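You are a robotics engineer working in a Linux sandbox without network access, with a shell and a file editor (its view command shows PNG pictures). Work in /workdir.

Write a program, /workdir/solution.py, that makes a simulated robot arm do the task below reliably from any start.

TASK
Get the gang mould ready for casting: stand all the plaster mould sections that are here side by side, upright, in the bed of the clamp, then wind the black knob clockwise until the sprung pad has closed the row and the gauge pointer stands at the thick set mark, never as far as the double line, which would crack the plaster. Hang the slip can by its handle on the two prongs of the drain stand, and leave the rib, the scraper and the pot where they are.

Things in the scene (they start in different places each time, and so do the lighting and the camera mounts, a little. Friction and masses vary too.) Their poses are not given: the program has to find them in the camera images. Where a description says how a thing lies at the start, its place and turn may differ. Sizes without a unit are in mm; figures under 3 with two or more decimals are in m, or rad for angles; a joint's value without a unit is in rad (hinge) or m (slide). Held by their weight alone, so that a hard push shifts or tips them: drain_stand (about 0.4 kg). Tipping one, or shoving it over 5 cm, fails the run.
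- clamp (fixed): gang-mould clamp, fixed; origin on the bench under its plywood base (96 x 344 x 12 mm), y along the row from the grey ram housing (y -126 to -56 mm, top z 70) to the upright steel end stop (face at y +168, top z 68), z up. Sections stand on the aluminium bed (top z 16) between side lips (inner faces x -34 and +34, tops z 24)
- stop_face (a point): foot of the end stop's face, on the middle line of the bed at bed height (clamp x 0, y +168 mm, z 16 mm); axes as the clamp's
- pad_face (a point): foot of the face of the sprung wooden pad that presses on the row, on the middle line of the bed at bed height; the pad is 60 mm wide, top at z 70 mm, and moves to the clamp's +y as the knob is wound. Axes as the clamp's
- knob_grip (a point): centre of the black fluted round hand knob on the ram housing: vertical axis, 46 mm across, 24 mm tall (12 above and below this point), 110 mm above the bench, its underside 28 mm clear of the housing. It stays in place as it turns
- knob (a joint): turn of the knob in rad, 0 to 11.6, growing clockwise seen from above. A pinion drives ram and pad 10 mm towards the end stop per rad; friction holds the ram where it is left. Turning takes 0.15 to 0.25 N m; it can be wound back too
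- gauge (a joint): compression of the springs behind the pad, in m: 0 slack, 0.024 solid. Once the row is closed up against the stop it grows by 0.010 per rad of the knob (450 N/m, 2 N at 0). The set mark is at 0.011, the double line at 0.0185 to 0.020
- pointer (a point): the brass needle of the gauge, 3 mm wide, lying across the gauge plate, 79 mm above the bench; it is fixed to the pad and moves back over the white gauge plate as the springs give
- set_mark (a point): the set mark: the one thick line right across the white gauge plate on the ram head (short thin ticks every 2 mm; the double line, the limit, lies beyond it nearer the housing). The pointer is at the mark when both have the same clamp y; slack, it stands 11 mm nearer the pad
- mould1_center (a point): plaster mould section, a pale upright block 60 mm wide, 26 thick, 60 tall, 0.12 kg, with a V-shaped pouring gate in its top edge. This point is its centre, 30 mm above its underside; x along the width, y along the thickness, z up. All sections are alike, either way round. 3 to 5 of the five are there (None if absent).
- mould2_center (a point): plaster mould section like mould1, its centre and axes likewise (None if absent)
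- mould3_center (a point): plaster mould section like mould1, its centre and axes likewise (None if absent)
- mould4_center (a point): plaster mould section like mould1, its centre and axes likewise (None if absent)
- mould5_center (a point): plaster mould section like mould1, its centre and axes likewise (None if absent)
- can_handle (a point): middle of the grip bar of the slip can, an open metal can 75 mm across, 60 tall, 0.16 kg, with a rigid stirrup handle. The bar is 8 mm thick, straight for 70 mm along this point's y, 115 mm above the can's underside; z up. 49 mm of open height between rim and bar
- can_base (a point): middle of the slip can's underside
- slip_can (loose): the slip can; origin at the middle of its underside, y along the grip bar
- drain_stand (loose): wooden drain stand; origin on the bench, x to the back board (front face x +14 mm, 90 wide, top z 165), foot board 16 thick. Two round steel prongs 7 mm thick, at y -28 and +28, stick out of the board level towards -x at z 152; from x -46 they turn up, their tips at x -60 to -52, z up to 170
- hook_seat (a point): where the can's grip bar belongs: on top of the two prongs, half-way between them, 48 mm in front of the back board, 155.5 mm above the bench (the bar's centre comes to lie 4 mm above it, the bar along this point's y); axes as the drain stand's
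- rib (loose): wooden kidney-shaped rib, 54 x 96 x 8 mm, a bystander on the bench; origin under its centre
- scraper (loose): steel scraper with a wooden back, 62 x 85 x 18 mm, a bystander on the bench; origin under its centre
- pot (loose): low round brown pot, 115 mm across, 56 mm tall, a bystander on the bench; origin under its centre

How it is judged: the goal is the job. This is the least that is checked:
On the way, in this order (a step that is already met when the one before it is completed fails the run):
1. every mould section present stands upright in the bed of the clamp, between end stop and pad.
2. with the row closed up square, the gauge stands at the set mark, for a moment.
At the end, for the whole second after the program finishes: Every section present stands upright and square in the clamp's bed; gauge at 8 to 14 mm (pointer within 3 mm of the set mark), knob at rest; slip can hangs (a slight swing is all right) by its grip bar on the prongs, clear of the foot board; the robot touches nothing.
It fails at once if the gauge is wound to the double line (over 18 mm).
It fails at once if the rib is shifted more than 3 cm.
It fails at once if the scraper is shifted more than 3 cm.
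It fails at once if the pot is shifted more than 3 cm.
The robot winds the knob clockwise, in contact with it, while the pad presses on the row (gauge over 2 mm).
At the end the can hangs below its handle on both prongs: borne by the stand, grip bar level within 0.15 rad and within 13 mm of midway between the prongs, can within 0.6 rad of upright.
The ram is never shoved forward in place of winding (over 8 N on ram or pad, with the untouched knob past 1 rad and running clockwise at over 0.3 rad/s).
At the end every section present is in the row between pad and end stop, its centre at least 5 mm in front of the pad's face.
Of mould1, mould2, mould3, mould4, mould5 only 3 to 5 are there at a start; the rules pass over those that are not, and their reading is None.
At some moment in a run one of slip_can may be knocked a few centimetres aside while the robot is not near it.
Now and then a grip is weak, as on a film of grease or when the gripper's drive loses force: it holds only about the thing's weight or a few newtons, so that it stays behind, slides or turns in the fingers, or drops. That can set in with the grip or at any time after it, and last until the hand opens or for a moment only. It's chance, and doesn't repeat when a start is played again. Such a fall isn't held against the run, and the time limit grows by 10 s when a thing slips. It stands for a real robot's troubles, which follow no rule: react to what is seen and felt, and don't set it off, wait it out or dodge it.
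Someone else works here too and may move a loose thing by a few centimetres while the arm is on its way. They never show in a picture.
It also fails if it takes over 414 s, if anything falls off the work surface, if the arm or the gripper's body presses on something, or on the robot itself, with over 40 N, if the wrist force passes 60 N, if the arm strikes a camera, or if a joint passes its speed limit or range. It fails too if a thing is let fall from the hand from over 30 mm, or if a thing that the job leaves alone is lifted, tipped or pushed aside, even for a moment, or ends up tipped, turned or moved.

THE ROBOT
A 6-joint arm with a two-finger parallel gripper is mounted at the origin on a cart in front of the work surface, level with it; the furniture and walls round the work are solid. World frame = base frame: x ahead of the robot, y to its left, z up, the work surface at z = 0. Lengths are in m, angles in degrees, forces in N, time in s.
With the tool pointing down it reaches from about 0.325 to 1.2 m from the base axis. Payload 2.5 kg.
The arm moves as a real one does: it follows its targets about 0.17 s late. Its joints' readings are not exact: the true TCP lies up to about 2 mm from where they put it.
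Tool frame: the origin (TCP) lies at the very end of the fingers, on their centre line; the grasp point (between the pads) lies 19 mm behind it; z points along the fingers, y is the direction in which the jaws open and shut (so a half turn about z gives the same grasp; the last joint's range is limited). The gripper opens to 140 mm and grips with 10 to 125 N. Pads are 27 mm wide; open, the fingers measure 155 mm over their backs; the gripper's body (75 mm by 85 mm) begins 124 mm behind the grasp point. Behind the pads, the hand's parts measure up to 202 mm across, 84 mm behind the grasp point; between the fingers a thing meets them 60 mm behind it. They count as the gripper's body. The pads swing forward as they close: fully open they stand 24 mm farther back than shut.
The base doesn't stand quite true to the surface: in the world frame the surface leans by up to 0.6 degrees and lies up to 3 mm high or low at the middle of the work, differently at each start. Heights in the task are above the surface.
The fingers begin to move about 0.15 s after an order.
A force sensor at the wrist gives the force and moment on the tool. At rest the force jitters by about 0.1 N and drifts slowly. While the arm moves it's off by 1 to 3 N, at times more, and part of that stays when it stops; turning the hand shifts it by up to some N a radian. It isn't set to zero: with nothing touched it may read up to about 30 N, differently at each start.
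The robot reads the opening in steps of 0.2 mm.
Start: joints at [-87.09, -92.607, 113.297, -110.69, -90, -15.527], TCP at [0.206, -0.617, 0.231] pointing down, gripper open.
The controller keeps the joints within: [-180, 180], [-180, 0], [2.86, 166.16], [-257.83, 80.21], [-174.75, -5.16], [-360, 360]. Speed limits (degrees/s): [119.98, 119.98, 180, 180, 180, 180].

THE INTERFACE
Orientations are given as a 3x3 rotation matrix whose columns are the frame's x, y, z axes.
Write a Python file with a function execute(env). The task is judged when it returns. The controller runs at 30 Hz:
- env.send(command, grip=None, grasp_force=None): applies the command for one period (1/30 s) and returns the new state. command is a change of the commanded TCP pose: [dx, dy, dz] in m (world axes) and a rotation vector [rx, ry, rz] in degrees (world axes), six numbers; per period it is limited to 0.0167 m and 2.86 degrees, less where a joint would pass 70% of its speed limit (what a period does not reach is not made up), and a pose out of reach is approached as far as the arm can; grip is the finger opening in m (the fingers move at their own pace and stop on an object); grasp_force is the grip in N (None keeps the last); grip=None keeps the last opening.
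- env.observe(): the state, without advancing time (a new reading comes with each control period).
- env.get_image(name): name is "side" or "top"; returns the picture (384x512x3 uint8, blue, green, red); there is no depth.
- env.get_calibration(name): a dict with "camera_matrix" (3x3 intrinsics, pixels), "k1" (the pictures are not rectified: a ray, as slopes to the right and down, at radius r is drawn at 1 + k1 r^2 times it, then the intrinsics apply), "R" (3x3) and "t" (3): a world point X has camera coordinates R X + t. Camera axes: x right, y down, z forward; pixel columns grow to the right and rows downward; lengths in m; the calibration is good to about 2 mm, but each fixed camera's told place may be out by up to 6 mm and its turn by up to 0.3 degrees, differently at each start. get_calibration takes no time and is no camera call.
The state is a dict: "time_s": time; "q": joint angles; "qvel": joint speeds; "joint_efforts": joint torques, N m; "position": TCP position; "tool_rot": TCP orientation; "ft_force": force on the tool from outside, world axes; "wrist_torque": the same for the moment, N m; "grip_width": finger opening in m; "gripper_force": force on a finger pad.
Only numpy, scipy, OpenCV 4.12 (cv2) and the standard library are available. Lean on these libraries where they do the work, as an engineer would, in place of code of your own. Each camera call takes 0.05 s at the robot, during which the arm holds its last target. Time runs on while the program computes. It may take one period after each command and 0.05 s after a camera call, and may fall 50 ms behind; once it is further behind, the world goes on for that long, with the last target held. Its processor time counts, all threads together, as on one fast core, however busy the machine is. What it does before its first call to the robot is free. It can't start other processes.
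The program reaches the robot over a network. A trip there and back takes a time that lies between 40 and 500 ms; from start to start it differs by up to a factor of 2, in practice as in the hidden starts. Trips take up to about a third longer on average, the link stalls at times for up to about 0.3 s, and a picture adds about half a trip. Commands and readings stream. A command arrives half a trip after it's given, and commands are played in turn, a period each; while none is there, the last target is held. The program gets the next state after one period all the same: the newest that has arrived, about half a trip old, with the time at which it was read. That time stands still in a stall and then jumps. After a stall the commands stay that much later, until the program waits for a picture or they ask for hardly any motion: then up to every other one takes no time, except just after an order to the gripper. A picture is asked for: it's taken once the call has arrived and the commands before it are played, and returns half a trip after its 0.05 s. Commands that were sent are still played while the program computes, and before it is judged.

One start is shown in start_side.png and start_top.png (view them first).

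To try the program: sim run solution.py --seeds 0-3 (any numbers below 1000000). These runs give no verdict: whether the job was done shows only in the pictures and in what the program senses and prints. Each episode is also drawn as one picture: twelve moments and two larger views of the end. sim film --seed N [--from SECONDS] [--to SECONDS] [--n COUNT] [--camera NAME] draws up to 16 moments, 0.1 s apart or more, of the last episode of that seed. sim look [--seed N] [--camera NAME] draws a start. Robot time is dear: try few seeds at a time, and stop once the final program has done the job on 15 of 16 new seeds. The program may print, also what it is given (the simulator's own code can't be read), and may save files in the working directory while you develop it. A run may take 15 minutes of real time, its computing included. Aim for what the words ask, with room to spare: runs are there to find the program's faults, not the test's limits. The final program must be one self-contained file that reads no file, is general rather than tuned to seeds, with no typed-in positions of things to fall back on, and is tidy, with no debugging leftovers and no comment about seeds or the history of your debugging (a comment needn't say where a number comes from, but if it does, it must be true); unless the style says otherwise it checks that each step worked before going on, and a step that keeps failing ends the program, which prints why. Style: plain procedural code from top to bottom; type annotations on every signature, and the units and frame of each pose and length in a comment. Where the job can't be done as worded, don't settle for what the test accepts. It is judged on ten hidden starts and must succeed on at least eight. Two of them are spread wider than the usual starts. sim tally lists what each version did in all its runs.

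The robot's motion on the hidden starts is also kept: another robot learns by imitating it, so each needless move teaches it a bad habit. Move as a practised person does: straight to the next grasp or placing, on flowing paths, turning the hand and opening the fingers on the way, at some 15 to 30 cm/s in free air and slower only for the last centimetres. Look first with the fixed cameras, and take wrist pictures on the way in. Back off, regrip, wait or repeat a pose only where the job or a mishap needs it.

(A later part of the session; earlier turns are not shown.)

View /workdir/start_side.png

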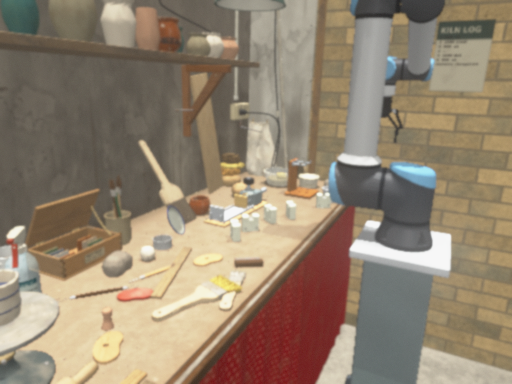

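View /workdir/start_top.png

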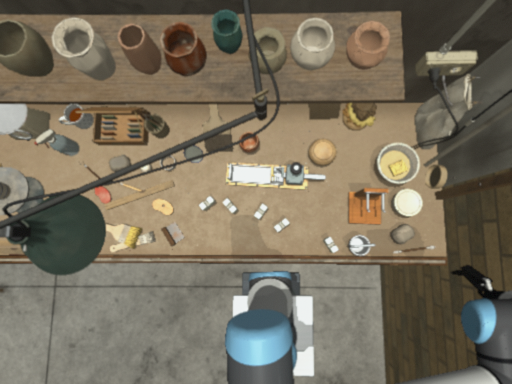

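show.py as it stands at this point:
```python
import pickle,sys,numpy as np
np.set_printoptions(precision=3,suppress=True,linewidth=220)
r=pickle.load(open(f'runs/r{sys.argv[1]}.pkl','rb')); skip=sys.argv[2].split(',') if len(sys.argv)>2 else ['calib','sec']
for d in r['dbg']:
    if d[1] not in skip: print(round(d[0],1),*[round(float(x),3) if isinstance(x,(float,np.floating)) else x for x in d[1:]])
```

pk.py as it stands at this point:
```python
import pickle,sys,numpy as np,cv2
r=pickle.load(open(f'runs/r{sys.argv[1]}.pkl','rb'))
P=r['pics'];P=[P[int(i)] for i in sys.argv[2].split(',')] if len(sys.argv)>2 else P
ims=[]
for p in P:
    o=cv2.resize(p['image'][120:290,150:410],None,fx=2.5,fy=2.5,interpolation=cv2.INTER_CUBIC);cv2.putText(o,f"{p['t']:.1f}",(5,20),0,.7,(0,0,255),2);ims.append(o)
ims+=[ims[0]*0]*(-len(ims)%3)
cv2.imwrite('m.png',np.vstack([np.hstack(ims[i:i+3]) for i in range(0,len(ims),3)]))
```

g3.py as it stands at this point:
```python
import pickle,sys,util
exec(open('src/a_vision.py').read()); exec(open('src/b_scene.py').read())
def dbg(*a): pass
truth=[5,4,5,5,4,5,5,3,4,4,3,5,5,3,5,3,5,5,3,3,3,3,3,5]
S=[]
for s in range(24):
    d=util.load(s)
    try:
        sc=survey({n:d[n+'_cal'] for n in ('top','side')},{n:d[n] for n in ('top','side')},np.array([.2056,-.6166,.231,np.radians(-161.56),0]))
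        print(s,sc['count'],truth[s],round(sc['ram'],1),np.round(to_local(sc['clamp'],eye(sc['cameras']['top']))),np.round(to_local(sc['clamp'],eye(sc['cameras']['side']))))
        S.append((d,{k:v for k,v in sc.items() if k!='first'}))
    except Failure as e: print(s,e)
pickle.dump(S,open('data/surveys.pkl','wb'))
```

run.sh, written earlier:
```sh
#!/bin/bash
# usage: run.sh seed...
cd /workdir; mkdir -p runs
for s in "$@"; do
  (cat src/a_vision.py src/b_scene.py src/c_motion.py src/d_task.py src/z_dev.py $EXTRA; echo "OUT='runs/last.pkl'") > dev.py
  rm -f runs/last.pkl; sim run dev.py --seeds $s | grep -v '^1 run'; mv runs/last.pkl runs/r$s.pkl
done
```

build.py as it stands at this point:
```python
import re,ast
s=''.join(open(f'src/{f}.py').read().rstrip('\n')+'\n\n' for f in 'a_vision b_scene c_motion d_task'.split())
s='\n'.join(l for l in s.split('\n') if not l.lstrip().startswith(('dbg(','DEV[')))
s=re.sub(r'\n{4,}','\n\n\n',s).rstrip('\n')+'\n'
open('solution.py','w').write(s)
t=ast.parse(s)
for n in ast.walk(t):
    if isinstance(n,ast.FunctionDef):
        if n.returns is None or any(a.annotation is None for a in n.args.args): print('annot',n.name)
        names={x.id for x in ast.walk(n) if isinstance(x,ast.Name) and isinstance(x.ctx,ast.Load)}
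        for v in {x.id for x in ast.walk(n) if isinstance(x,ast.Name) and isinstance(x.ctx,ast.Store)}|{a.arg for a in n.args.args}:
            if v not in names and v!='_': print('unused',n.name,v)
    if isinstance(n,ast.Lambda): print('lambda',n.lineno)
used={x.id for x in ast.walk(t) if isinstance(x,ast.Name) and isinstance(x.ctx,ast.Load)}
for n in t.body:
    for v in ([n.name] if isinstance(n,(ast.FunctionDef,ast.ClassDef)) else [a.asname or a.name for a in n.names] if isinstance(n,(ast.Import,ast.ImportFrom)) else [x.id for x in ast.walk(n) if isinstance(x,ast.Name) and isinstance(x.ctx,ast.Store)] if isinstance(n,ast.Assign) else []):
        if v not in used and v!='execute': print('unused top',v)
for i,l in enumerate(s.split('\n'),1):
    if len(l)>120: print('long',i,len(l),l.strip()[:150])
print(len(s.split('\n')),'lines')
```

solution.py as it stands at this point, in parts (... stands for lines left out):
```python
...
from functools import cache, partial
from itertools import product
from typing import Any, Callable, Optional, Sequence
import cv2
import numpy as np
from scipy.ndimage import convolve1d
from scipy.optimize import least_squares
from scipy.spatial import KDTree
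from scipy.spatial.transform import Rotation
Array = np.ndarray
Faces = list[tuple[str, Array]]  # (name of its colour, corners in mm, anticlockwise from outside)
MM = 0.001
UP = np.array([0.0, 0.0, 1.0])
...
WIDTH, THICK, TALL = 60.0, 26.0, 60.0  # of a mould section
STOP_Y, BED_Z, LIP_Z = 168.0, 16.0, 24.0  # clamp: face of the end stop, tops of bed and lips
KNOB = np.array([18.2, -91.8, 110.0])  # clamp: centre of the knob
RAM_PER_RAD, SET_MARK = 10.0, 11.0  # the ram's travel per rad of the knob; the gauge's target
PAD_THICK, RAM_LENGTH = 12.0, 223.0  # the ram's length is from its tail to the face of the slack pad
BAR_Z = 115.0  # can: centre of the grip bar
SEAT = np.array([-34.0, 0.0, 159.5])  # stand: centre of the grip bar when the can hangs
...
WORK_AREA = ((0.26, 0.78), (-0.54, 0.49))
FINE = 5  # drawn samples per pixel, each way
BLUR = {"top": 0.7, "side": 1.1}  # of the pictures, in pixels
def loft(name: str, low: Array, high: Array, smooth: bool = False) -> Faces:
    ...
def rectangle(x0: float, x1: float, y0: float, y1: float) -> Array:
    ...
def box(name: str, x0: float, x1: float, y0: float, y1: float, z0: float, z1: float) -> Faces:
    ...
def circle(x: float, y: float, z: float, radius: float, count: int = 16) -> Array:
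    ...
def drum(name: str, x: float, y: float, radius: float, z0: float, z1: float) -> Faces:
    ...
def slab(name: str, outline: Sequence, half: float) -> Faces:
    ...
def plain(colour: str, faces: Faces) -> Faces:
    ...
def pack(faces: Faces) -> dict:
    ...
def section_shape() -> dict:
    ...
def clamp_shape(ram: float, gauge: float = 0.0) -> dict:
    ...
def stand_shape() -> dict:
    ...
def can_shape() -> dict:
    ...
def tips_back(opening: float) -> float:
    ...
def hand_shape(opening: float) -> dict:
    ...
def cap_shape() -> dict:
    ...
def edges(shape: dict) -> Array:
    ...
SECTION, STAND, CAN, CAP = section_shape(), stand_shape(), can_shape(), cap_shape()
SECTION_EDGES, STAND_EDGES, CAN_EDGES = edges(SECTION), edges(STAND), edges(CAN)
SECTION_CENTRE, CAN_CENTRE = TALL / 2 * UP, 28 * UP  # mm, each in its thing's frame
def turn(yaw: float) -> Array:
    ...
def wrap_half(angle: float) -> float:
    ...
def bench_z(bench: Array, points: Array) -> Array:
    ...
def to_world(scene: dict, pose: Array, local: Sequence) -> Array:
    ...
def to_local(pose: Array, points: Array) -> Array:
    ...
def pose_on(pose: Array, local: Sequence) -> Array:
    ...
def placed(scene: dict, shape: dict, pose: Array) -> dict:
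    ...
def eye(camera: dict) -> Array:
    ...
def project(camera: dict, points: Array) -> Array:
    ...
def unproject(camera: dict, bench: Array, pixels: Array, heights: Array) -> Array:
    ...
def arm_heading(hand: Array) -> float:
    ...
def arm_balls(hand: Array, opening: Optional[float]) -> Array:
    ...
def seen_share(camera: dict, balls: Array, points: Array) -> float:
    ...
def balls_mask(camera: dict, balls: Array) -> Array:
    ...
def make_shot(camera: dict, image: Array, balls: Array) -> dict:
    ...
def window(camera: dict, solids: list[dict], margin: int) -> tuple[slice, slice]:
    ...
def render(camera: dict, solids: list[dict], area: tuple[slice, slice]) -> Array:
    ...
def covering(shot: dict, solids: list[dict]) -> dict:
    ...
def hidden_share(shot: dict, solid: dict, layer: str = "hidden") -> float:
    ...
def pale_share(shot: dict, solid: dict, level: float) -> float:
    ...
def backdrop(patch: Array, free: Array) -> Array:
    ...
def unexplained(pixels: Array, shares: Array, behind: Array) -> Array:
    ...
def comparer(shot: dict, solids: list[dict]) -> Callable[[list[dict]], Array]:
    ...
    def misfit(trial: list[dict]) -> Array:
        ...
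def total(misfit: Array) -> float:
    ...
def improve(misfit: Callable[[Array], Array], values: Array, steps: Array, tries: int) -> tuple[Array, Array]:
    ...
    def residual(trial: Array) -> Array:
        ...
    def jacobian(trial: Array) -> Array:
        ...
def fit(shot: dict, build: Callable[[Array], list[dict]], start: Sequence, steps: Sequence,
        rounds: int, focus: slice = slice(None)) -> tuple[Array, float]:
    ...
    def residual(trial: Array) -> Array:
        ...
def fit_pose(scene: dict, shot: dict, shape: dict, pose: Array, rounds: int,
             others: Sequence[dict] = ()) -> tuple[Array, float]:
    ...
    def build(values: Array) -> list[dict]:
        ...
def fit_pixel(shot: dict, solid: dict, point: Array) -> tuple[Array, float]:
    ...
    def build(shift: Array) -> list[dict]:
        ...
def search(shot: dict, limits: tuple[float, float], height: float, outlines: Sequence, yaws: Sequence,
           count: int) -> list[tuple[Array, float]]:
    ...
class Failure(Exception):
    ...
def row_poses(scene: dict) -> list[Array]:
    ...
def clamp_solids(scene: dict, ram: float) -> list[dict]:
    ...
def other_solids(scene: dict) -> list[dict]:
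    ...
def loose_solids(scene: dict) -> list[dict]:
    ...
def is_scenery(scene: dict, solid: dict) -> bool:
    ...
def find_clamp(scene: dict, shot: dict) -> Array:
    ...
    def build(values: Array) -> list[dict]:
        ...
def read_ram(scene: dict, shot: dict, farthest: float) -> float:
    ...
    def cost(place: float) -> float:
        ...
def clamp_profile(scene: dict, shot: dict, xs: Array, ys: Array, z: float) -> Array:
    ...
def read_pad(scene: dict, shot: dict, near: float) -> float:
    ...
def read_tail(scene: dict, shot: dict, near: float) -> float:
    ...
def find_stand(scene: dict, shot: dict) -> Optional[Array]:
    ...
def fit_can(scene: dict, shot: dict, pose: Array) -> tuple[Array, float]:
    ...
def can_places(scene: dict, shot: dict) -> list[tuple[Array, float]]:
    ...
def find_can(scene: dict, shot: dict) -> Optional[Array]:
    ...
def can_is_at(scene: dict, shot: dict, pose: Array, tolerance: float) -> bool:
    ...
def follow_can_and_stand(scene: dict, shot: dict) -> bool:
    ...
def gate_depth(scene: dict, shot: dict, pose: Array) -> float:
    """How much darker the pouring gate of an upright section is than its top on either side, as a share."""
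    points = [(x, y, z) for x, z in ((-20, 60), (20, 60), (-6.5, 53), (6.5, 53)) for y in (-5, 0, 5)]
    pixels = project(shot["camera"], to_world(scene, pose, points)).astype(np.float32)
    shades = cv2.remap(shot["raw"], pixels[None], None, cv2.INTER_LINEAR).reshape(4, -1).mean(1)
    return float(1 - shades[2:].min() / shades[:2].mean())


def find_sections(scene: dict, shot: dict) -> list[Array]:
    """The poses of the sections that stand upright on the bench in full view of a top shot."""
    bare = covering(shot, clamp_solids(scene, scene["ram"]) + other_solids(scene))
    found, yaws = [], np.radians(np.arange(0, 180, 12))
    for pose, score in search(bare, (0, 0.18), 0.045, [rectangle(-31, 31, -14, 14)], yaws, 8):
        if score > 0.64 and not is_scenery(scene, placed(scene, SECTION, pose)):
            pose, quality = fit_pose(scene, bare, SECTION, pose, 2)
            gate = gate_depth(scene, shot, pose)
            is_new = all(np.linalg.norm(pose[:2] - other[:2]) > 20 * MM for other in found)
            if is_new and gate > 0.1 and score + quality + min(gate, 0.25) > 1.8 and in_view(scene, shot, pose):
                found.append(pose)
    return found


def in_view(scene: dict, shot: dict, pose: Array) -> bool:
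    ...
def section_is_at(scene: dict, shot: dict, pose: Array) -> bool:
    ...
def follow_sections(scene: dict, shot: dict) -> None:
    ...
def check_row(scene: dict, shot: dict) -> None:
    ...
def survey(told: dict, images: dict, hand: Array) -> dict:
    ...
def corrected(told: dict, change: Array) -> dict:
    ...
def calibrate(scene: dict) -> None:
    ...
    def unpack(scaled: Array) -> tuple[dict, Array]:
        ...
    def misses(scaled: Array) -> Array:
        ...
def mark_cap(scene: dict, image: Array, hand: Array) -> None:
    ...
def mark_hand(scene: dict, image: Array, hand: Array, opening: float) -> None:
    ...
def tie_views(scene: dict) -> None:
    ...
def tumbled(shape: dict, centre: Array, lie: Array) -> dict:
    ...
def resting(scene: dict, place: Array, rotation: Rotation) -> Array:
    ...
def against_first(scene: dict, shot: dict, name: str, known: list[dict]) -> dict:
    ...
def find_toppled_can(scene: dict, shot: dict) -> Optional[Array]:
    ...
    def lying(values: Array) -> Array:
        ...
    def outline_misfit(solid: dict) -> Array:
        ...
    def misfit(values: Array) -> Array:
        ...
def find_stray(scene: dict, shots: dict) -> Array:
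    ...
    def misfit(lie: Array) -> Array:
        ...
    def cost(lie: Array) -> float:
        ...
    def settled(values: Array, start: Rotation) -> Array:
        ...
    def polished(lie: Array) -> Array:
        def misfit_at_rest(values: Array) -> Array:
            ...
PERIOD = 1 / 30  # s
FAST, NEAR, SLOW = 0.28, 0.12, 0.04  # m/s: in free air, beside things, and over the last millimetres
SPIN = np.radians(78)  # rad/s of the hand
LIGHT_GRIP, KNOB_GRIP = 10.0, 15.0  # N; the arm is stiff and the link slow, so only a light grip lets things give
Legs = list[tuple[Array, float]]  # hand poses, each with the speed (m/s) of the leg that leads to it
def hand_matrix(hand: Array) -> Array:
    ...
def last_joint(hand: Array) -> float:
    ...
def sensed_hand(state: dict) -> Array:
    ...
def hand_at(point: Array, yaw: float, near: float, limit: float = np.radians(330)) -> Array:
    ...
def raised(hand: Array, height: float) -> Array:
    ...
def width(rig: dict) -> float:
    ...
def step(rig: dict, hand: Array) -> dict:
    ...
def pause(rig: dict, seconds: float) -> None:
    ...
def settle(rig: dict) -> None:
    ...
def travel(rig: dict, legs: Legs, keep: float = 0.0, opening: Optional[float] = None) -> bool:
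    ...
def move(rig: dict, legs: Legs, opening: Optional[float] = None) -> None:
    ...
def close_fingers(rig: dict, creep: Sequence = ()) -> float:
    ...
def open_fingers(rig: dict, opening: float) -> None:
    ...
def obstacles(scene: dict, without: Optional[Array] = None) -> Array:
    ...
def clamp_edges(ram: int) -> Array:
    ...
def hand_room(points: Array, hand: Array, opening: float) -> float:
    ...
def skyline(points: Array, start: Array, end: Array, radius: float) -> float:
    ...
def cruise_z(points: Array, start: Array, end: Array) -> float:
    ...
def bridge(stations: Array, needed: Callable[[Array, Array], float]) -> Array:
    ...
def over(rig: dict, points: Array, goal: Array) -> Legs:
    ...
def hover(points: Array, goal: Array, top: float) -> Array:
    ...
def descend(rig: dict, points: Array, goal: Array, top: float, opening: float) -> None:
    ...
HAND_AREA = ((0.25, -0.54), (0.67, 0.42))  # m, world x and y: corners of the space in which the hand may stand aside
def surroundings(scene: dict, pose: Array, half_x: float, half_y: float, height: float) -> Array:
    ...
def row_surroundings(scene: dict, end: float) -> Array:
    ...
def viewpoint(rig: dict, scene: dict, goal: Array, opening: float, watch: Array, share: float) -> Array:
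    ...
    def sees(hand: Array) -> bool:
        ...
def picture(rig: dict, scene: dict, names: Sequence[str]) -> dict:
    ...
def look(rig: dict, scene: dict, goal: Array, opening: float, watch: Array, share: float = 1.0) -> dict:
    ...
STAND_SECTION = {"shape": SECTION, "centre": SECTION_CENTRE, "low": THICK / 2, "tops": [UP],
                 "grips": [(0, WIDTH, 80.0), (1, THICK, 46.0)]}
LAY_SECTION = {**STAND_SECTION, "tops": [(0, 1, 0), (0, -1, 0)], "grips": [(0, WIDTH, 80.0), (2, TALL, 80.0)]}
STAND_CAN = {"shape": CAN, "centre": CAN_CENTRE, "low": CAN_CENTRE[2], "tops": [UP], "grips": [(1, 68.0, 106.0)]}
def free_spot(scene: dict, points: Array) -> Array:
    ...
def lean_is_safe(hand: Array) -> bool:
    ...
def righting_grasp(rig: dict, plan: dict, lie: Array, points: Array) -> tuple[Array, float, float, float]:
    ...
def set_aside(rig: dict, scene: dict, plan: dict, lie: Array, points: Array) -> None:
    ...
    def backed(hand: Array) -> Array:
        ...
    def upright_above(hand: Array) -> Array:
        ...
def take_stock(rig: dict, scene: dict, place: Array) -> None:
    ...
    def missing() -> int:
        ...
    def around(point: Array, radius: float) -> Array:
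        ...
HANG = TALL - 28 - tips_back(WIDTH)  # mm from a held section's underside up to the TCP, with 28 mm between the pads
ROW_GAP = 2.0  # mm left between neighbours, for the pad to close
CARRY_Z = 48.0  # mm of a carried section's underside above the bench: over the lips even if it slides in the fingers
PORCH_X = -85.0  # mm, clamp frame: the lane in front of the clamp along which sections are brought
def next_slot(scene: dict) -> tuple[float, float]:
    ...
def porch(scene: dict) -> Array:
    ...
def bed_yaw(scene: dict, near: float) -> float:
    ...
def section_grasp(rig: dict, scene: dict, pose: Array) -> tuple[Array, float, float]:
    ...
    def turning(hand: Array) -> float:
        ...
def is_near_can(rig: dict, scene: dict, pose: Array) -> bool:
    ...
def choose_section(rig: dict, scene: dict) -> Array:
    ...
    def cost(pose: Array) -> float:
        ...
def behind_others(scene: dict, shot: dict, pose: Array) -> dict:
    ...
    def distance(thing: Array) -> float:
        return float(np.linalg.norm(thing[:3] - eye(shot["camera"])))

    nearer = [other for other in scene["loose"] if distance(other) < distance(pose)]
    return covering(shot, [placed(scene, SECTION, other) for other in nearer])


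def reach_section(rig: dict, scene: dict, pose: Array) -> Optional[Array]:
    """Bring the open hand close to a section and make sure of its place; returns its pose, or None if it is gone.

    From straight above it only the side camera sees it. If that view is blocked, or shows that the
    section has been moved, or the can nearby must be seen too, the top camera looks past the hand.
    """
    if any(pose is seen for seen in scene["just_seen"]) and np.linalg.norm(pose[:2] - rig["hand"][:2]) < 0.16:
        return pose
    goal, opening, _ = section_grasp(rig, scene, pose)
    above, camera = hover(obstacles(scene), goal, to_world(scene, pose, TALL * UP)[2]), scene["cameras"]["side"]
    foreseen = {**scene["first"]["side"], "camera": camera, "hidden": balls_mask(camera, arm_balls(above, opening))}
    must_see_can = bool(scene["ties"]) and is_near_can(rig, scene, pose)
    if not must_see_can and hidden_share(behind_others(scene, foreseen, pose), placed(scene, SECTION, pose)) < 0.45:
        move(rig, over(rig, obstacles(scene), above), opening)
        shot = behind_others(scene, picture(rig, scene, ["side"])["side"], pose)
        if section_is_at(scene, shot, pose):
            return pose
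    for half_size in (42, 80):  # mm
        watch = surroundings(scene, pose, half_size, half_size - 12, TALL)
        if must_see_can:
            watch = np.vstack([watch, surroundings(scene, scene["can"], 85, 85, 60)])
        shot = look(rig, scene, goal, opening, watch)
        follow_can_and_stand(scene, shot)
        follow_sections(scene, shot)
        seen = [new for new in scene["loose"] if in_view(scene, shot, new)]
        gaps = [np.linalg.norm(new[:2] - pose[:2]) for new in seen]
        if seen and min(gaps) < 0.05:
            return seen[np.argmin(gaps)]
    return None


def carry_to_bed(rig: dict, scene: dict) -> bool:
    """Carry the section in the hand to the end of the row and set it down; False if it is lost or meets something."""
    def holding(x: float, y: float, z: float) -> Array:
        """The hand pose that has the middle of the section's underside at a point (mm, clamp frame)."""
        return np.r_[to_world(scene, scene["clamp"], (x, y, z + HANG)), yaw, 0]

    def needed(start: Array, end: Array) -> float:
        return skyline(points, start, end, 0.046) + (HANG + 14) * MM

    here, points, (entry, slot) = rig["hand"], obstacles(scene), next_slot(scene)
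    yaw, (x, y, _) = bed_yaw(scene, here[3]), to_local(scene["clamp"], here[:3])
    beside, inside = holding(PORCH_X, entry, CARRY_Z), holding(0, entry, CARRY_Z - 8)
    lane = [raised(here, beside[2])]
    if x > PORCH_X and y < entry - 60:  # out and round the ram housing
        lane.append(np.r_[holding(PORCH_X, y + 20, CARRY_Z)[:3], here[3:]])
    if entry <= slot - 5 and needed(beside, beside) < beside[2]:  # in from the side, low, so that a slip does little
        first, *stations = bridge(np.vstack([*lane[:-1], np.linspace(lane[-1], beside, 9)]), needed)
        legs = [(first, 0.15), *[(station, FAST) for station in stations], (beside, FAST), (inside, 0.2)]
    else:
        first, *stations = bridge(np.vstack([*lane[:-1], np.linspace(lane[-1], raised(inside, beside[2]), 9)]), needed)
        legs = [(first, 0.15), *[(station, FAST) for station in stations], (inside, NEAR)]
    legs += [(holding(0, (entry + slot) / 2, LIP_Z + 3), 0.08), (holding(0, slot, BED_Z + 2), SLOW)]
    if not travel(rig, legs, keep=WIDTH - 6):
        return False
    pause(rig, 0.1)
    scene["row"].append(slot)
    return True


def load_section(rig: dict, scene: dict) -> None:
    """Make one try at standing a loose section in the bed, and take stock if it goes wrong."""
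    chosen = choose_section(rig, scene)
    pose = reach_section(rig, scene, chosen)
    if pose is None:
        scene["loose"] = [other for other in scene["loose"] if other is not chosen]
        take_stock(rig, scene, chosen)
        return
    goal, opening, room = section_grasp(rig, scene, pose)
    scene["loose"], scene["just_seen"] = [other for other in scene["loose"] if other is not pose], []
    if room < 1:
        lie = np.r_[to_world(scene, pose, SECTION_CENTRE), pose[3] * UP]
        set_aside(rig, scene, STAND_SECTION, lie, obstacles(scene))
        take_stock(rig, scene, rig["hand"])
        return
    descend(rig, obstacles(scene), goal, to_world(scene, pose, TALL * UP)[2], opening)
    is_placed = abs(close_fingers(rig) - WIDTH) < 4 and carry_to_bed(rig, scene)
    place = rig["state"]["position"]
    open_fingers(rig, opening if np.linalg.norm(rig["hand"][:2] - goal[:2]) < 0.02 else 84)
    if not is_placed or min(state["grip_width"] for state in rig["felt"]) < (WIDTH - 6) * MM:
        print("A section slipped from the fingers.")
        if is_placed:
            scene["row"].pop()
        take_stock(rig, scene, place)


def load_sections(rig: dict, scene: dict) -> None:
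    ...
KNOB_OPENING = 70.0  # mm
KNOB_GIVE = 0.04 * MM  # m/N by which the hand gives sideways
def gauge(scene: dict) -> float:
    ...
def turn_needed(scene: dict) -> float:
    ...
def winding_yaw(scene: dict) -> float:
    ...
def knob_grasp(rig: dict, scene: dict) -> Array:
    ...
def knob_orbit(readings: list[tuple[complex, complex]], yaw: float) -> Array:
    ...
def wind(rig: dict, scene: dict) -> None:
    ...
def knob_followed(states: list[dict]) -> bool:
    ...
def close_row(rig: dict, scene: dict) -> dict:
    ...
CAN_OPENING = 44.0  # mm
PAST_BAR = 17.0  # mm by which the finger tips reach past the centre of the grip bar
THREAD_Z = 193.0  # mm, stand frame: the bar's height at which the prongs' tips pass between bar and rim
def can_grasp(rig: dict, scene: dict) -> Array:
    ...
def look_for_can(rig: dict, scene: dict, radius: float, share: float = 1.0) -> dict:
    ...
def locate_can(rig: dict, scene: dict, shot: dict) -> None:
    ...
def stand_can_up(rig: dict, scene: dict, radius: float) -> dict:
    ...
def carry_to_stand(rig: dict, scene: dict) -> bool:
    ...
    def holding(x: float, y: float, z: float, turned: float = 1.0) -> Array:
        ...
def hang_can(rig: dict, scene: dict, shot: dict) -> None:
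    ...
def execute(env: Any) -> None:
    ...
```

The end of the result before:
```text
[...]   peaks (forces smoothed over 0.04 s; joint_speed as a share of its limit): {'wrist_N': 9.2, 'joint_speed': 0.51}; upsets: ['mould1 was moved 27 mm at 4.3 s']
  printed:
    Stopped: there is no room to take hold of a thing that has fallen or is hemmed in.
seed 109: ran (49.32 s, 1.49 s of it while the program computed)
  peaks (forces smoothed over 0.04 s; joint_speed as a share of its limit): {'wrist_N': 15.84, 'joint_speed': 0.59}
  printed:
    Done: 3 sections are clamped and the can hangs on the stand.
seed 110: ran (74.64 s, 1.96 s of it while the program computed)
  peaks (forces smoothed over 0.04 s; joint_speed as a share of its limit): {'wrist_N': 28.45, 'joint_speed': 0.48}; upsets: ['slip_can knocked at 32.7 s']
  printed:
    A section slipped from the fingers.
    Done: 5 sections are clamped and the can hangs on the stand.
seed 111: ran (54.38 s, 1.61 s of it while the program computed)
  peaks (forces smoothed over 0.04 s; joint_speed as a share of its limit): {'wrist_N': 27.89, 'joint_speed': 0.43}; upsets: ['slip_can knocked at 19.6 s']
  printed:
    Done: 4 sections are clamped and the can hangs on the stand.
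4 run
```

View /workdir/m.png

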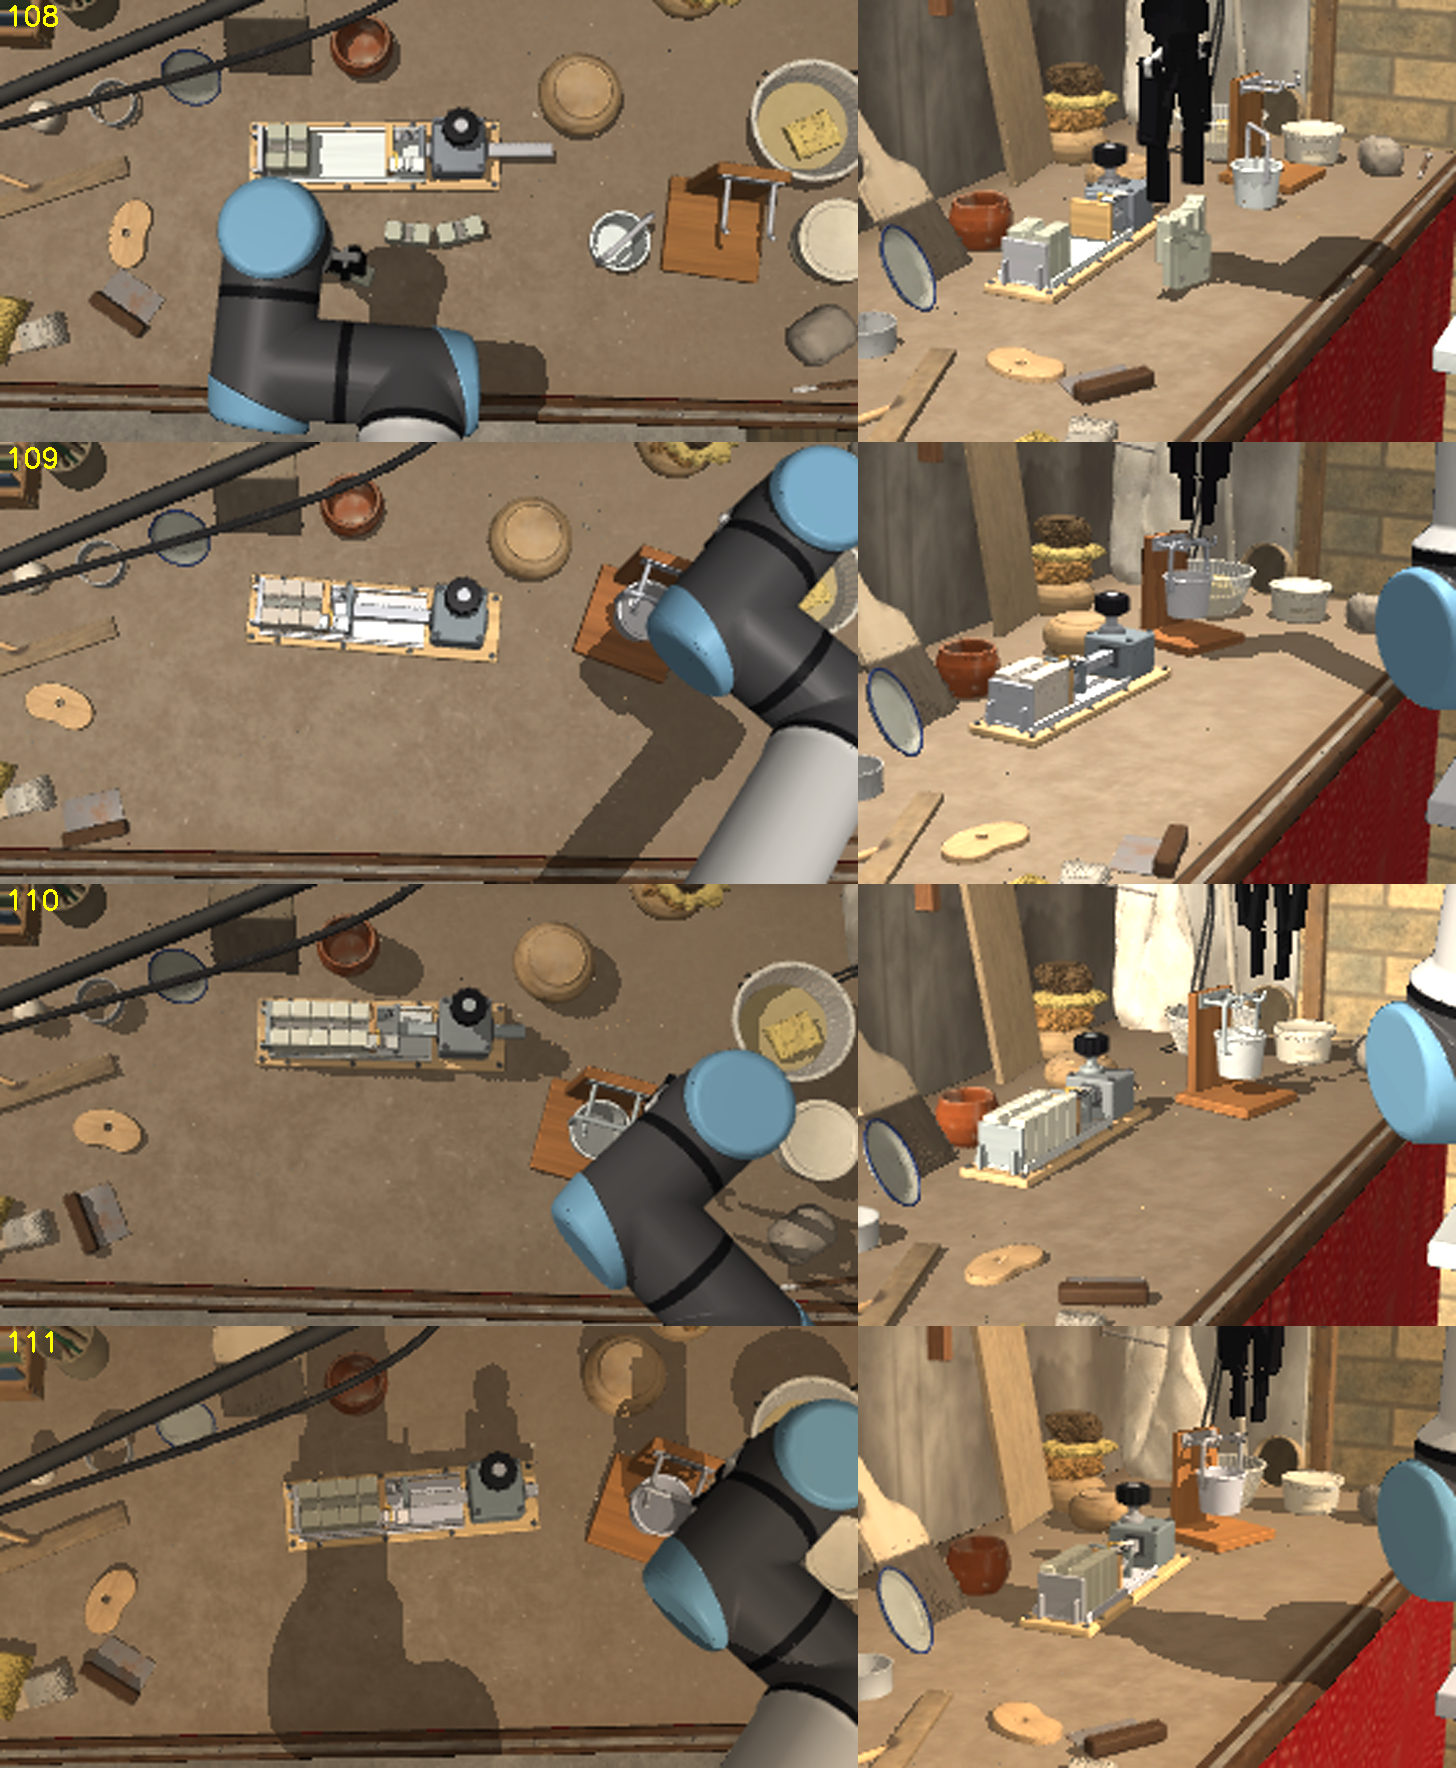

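```bash
cd /workdir && export OMP_NUM_THREADS=1 OPENBLAS_NUM_THREADS=1; ./run.sh 108; python3 show.py 108 calib,tie,hand,cap,stand; python3 pk.py 108
```

View /workdir/m.png

```text
seed 108: ran (23.23 s, 1.3 s of it while the program computed)
  peaks (forces smoothed over 0.04 s; joint_speed as a share of its limit): {'wrist_N': 9.17, 'joint_speed': 0.51}; upsets: ['mould1 was moved 27 mm at 4.4 s']
  printed:
    Stopped: there is no room to take hold of a thing that has fallen or is hemmed in.
seed 108 drawn, picture: /workdir/pics/film_87_108.png
0 clamp [0.632 0.05  0.017 4.645] 0.901
0 ram 5.417 6.336 5.627
0 can [ 0.516 -0.255  0.     0.785] 0.915 0.829 1.0
0 sec [0.469 0.098 0.    1.205] 0.948 0.968 0.36
0 sec [ 0.525 -0.044  0.     1.85 ] 0.937 0.967 0.25
0 sec [0.536 0.046 0.    1.516] 0.934 0.967 0.322
0 sec [ 0.5   -0.122  0.     2.216] 0.917 0.966 0.257
0 sec [0.518 0.231 0.    2.568] 0.893 0.973 0.275
0 sec [ 0.748 -0.478  0.     2.153] 0.668 0.696 0.115
0 sec [0.757 0.43  0.    2.019] 0.668 0.872 0.079
0 sec [ 0.76  -0.516  0.     1.546] 0.664 0.72 0.039
4.6 check [-0.325  0.17 ] 0.949 1.0
4.6 grasp [ 0.501 -0.118  0.031 -4.068  0.   ] 84.0 29.755
7.6 carry 0.105
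12.2 check [-0.321  0.065] 0.918 1.0
12.2 grasp [ 0.519  0.233  0.031 -3.716  0.   ] 84.0 18.554
14.5 carry 0.079
18.8 check [0.513 1.34 ] 0.723 0.35
20.7 can [ 0.517 -0.251  0.     0.785] 1.04 0.831 1.0
20.7 canmove [ 0.595 -0.031  0.     0.003]
20.7 sec [ 0.526 -0.039  0.     1.838] 0.85 0.946 0.265
20.7 sec [0.522 0.029 0.    1.489] 0.835 0.935 0.318
20.7 sec [ 0.521 -0.002  0.     1.601] 0.679 0.934 0.407
20.7 sec [0.761 0.424 0.    2.026] 0.67 0.876 0.066
20.7 grasp [ 0.521  0.028  0.03  -1.653  0.   ] 69.0 -13.836
```

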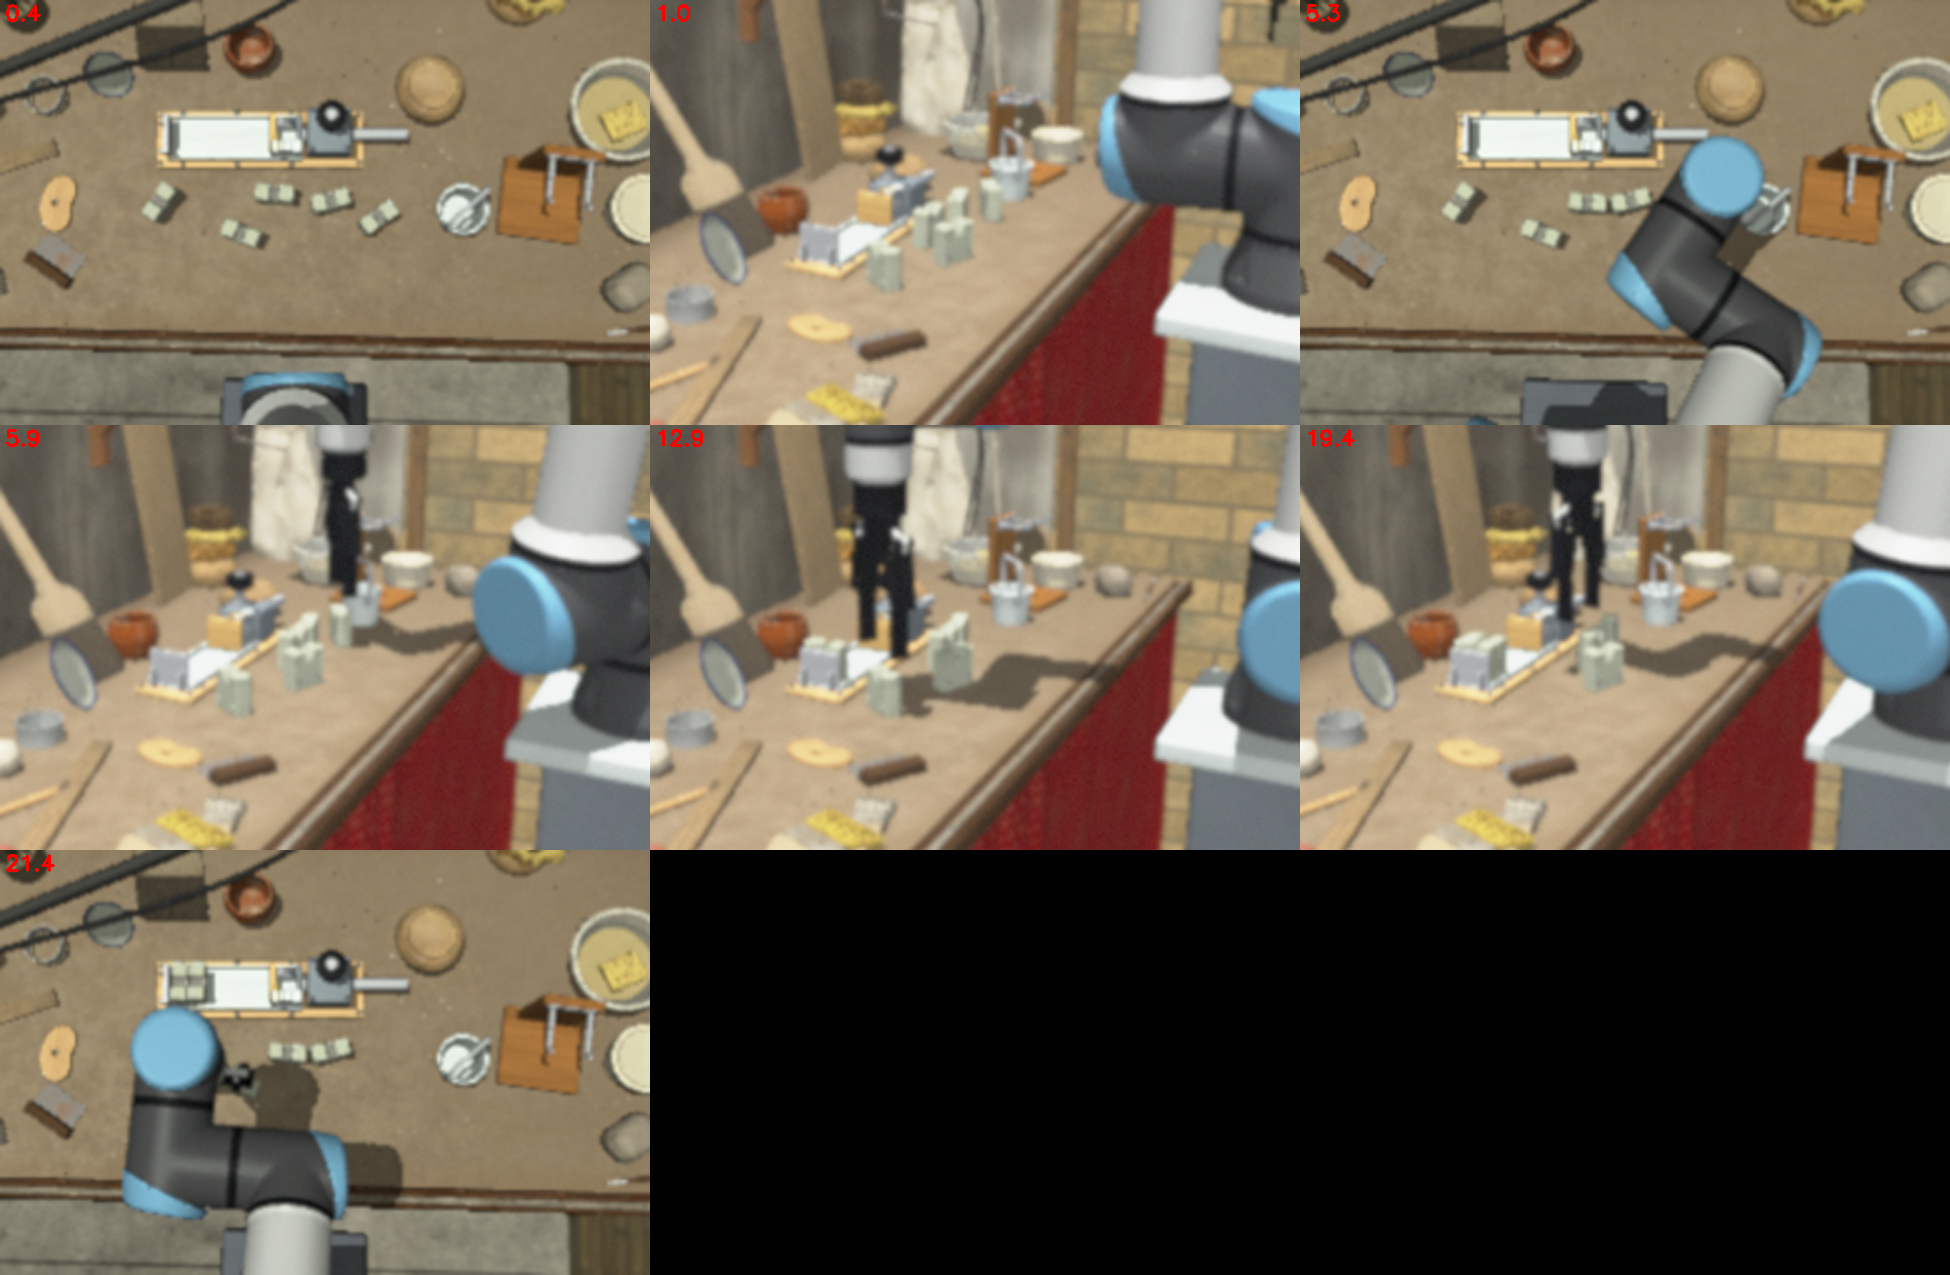

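```bash
cd /workdir && export OMP_NUM_THREADS=1 OPENBLAS_NUM_THREADS=1; python3 - <<'E'
def sub(p,a,b):
    s=open(p).read(); assert s.count(a)==1,(p,a,s.count(a)); open(p,'w').write(s.replace(a,b))
def between(p,a,b,new):
    s=open(p).read(); i=s.index(a); j=s.index(b,i); open(p,'w').write(s[:i]+new+s[j:])
A,B,C,D=[f'src/{f}.py' for f in 'a_vision b_scene c_motion d_task'.split()]
sub(B,'''            is_new = all(np.linalg.norm(pose[:2] - other[:2]) > 20 * MM for other in found)
''','''            is_new = not any(overlap(pose, other) for other in found)  # the gap between two can look like a gate
''')
sub(B,'''def find_sections(''','''def overlap(pose: Array, other: Array) -> bool:
    """Whether upright sections at two poses would overlap by more than the poses' errors."""
    first, second = ((tuple(thing[:2] / MM), (WIDTH - 5, THICK - 5), np.degrees(thing[3])) for thing in (pose, other))
    return cv2.rotatedRectangleIntersection(first, second)[0] != cv2.INTERSECT_NONE


def find_sections(''')
between(D,'def reach_section','def carry_to_bed','''def is_in_sight(scene: dict, shot: dict, pose: Array) -> bool:
    """Whether a side shot shows enough of the section at a pose to check its place."""
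    return hidden_share(behind_others(scene, shot, pose), placed(scene, SECTION, pose)) < 0.45


def reach_section(rig: dict, scene: dict, pose: Array) -> Optional[Array]:
    """Bring the open hand close to a section and make sure of its place; returns its pose, or None if it is gone.

    From straight above it only the side camera sees it. If that view is blocked, or shows that it or a close
    neighbour has been moved, or the can nearby must be seen too, the top camera looks past the hand.
    """
    if any(pose is seen for seen in scene["just_seen"]) and np.linalg.norm(pose[:2] - rig["hand"][:2]) < 0.16:
        return pose
    goal, opening, _ = section_grasp(rig, scene, pose)
    above, camera = hover(obstacles(scene), goal, to_world(scene, pose, TALL * UP)[2]), scene["cameras"]["side"]
    foreseen = {**scene["first"]["side"], "camera": camera, "hidden": balls_mask(camera, arm_balls(above, opening))}
    must_see_can, moved = bool(scene["ties"]) and is_near_can(rig, scene, pose), []
    if is_in_sight(scene, foreseen, pose) and not must_see_can:
        close = [other for other in scene["loose"] if is_in_sight(scene, foreseen, other)
                 and hand_room(to_world(scene, other, SECTION_EDGES), goal, opening) < 35]
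        move(rig, over(rig, obstacles(scene), above), opening)
        shot = picture(rig, scene, ["side"])["side"]
        moved = [other for other in close if not section_is_at(scene, behind_others(scene, shot, other), other)]
        if not moved:
            return pose
    for half_size in (42, 80):  # mm
        watch = [surroundings(scene, other, half_size, half_size - 12, TALL) for other in (pose, *moved)]
        if must_see_can:
            watch.append(surroundings(scene, scene["can"], 85, 85, 60))
        shot = look(rig, scene, goal, opening, np.vstack(watch))
        follow_can_and_stand(scene, shot)
        follow_sections(scene, shot)
        seen = [new for new in scene["loose"] if in_view(scene, shot, new)]
        gaps = [np.linalg.norm(new[:2] - pose[:2]) for new in seen]
        if seen and min(gaps) < 0.05 and len(scene["loose"]) + len(scene["row"]) == scene["count"]:
            return seen[np.argmin(gaps)]
    return None


''')
sub(D,'''    chosen = choose_section(rig, scene)
    pose = reach_section(rig, scene, chosen)
    if pose is None:
''','''    chosen = choose_section(rig, scene)
    pose = reach_section(rig, scene, chosen)
    if pose is None:
        print("A section is not where it was.")
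''')
E
python3 build.py; python3 g3.py | awk '$2!=$3'; ./run.sh 108; python3 show.py 108 calib,tie,hand,cap,stand,can,canmove,row | grep -v '^0 '
```

```text
1697 lines
seed 108: stopped at 37.51 s: the program stopped with an error, or used up its computing time (37.51 s, 1.48 s of it while the program computed)
  peaks (forces smoothed over 0.04 s; joint_speed as a share of its limit): {'wrist_N': 10.79, 'joint_speed': 0.5}; upsets: ['mould1 was moved 27 mm at 4.4 s', 'slip_can knocked at 28.4 s']
  printed:
    Traceback (most recent call last):
      File "/workdir/dev.py", line 1742, in execute
        try: _execute(Rec(env))
             ~~~~~~~~^^^^^^^^^^
      File "/workdir/dev.py", line 1715, in execute
        load_sections(rig, scene)
        ~~~~~~~~~~~~~^^^^^^^^^^^^
      File "/workdir/dev.py", line 1504, in load_sections
        load_section(rig, scene)
        ~~~~~~~~~~~~^^^^^^^^^^^^
      File "/workdir/dev.py", line 1487, in load_section
        take_stock(rig, scene, rig["hand"])
        ~~~~~~~~~~^^^^^^^^^^^^^^^^^^^^^^^^^
      File "/workdir/dev.py", line 1302, in take_stock
        if np.linalg.norm(to_local(pose_on(scene["clamp"], (0, 90, 0)), place)[:2]) > 60:  # it may just have stayed behind
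                          ~~~~~~~~^^^^^^^^^^^^^^^^^^^^^^^^^^^^^^^^^^^^^^^^^^^^
      File "/workdir/dev.py", line 207, in to_local
        return (points - pose[:3]) @ turn(pose[3]) / MM
                ~~~~~~~^~~~~~~~~~
    ValueError: operands could not be broadcast together with shapes (5,) (3,) 
    Traceback (most recent call last):
      File "/workdir/dev.py", line 1742, in execute
        try: _execute(Rec(env))
             ~~~~~~~~^^^^^^^^^^
      File "/workdir/dev.py", line 1715, in execute
        load_sections(rig, scene)
        ~~~~~~~~~~~~~^^^^^^^^^^^^
      File "/workdir/dev.py", line 1504, in load_sections
        load_section(rig, scene)
        ~~~~~~~~~~~~^^^^^^^^^^^^
      File "/workdir/dev.py", line 1487, in load_section
        take_stock(rig, scene, rig["hand"])
        ~~~~~~~~~~^^^^^^^^^^^^^^^^^^^^^^^^^
      File "/workdir/dev.py", line 1302, in take_stock
        if np.linalg.norm(to_local(pose_on(scene["clamp"], (0, 90, 0)), place)[:2]) > 60:  # it may just have stayed behind
                          ~~~~~~~~^^^^^^^^^^^^^^^^^^^^^^^^^^^^^^^^^^^^^^^^^^^^
      File "/workdir/dev.py", line 207, in to_local
        return (points - pose[:3]) @ turn(pose[3]) / MM
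                ~~~~~~~^~~~~~~~~~
    ValueError: operands could not be broadcast together with shapes (5,) (3,) 
seed 108 drawn, picture: /workdir/pics/film_88_108.png
4.6 check [-0.38   1.227] 0.92 1.0
4.6 check [-0.412  0.074] 0.948 1.0
7.3 canpale 0.0
7.3 sec [0.47  0.101 0.    1.203] 0.947 0.966 0.355
7.3 sec [ 0.5   -0.118  0.     2.203] 0.915 0.964 0.263
7.3 sec [0.518 0.233 0.    2.571] 0.895 0.972 0.281
7.3 sec [0.521 0.028 0.    1.515] 0.854 0.927 0.3
7.3 sec [ 0.525 -0.04   0.     1.839] 0.846 0.949 0.267
7.3 sec [ 0.521 -0.007  0.     1.606] 0.684 0.924 0.204
7.3 sec [0.757 0.432 0.    2.028] 0.667 0.866 0.077
7.3 grasp [ 0.5   -0.118  0.03  -4.074  0.   ] 84.0 29.797
10.1 carry 0.105
14.7 check [-0.489  0.004] 0.916 1.0
14.7 grasp [ 0.518  0.233  0.031 -3.714  0.   ] 84.0 18.688
16.9 carry 0.079
21.1 check [-0.323  0.256] 0.862 1.0
21.1 grasp [ 0.47   0.101  0.03  -1.939  0.   ] 84.0 35.887
23.2 carry 0.079
27.6 sec [ 0.526 -0.04   0.     1.842] 0.845 0.963 0.193
27.6 sec [ 0.521 -0.011  0.     1.617] 0.722 0.892 0.256
27.6 sec [0.763 0.421 0.    2.023] 0.671 0.881 0.062
27.6 grasp [ 0.526 -0.04   0.03  -4.44   0.   ] 69.0 -4.675
27.6 aside [ 0.526 -0.04   0.027 -2.869 -0.   ] 26.0 0.0 [ 0.411  0.15   0.031 -2.792  0.   ]
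```

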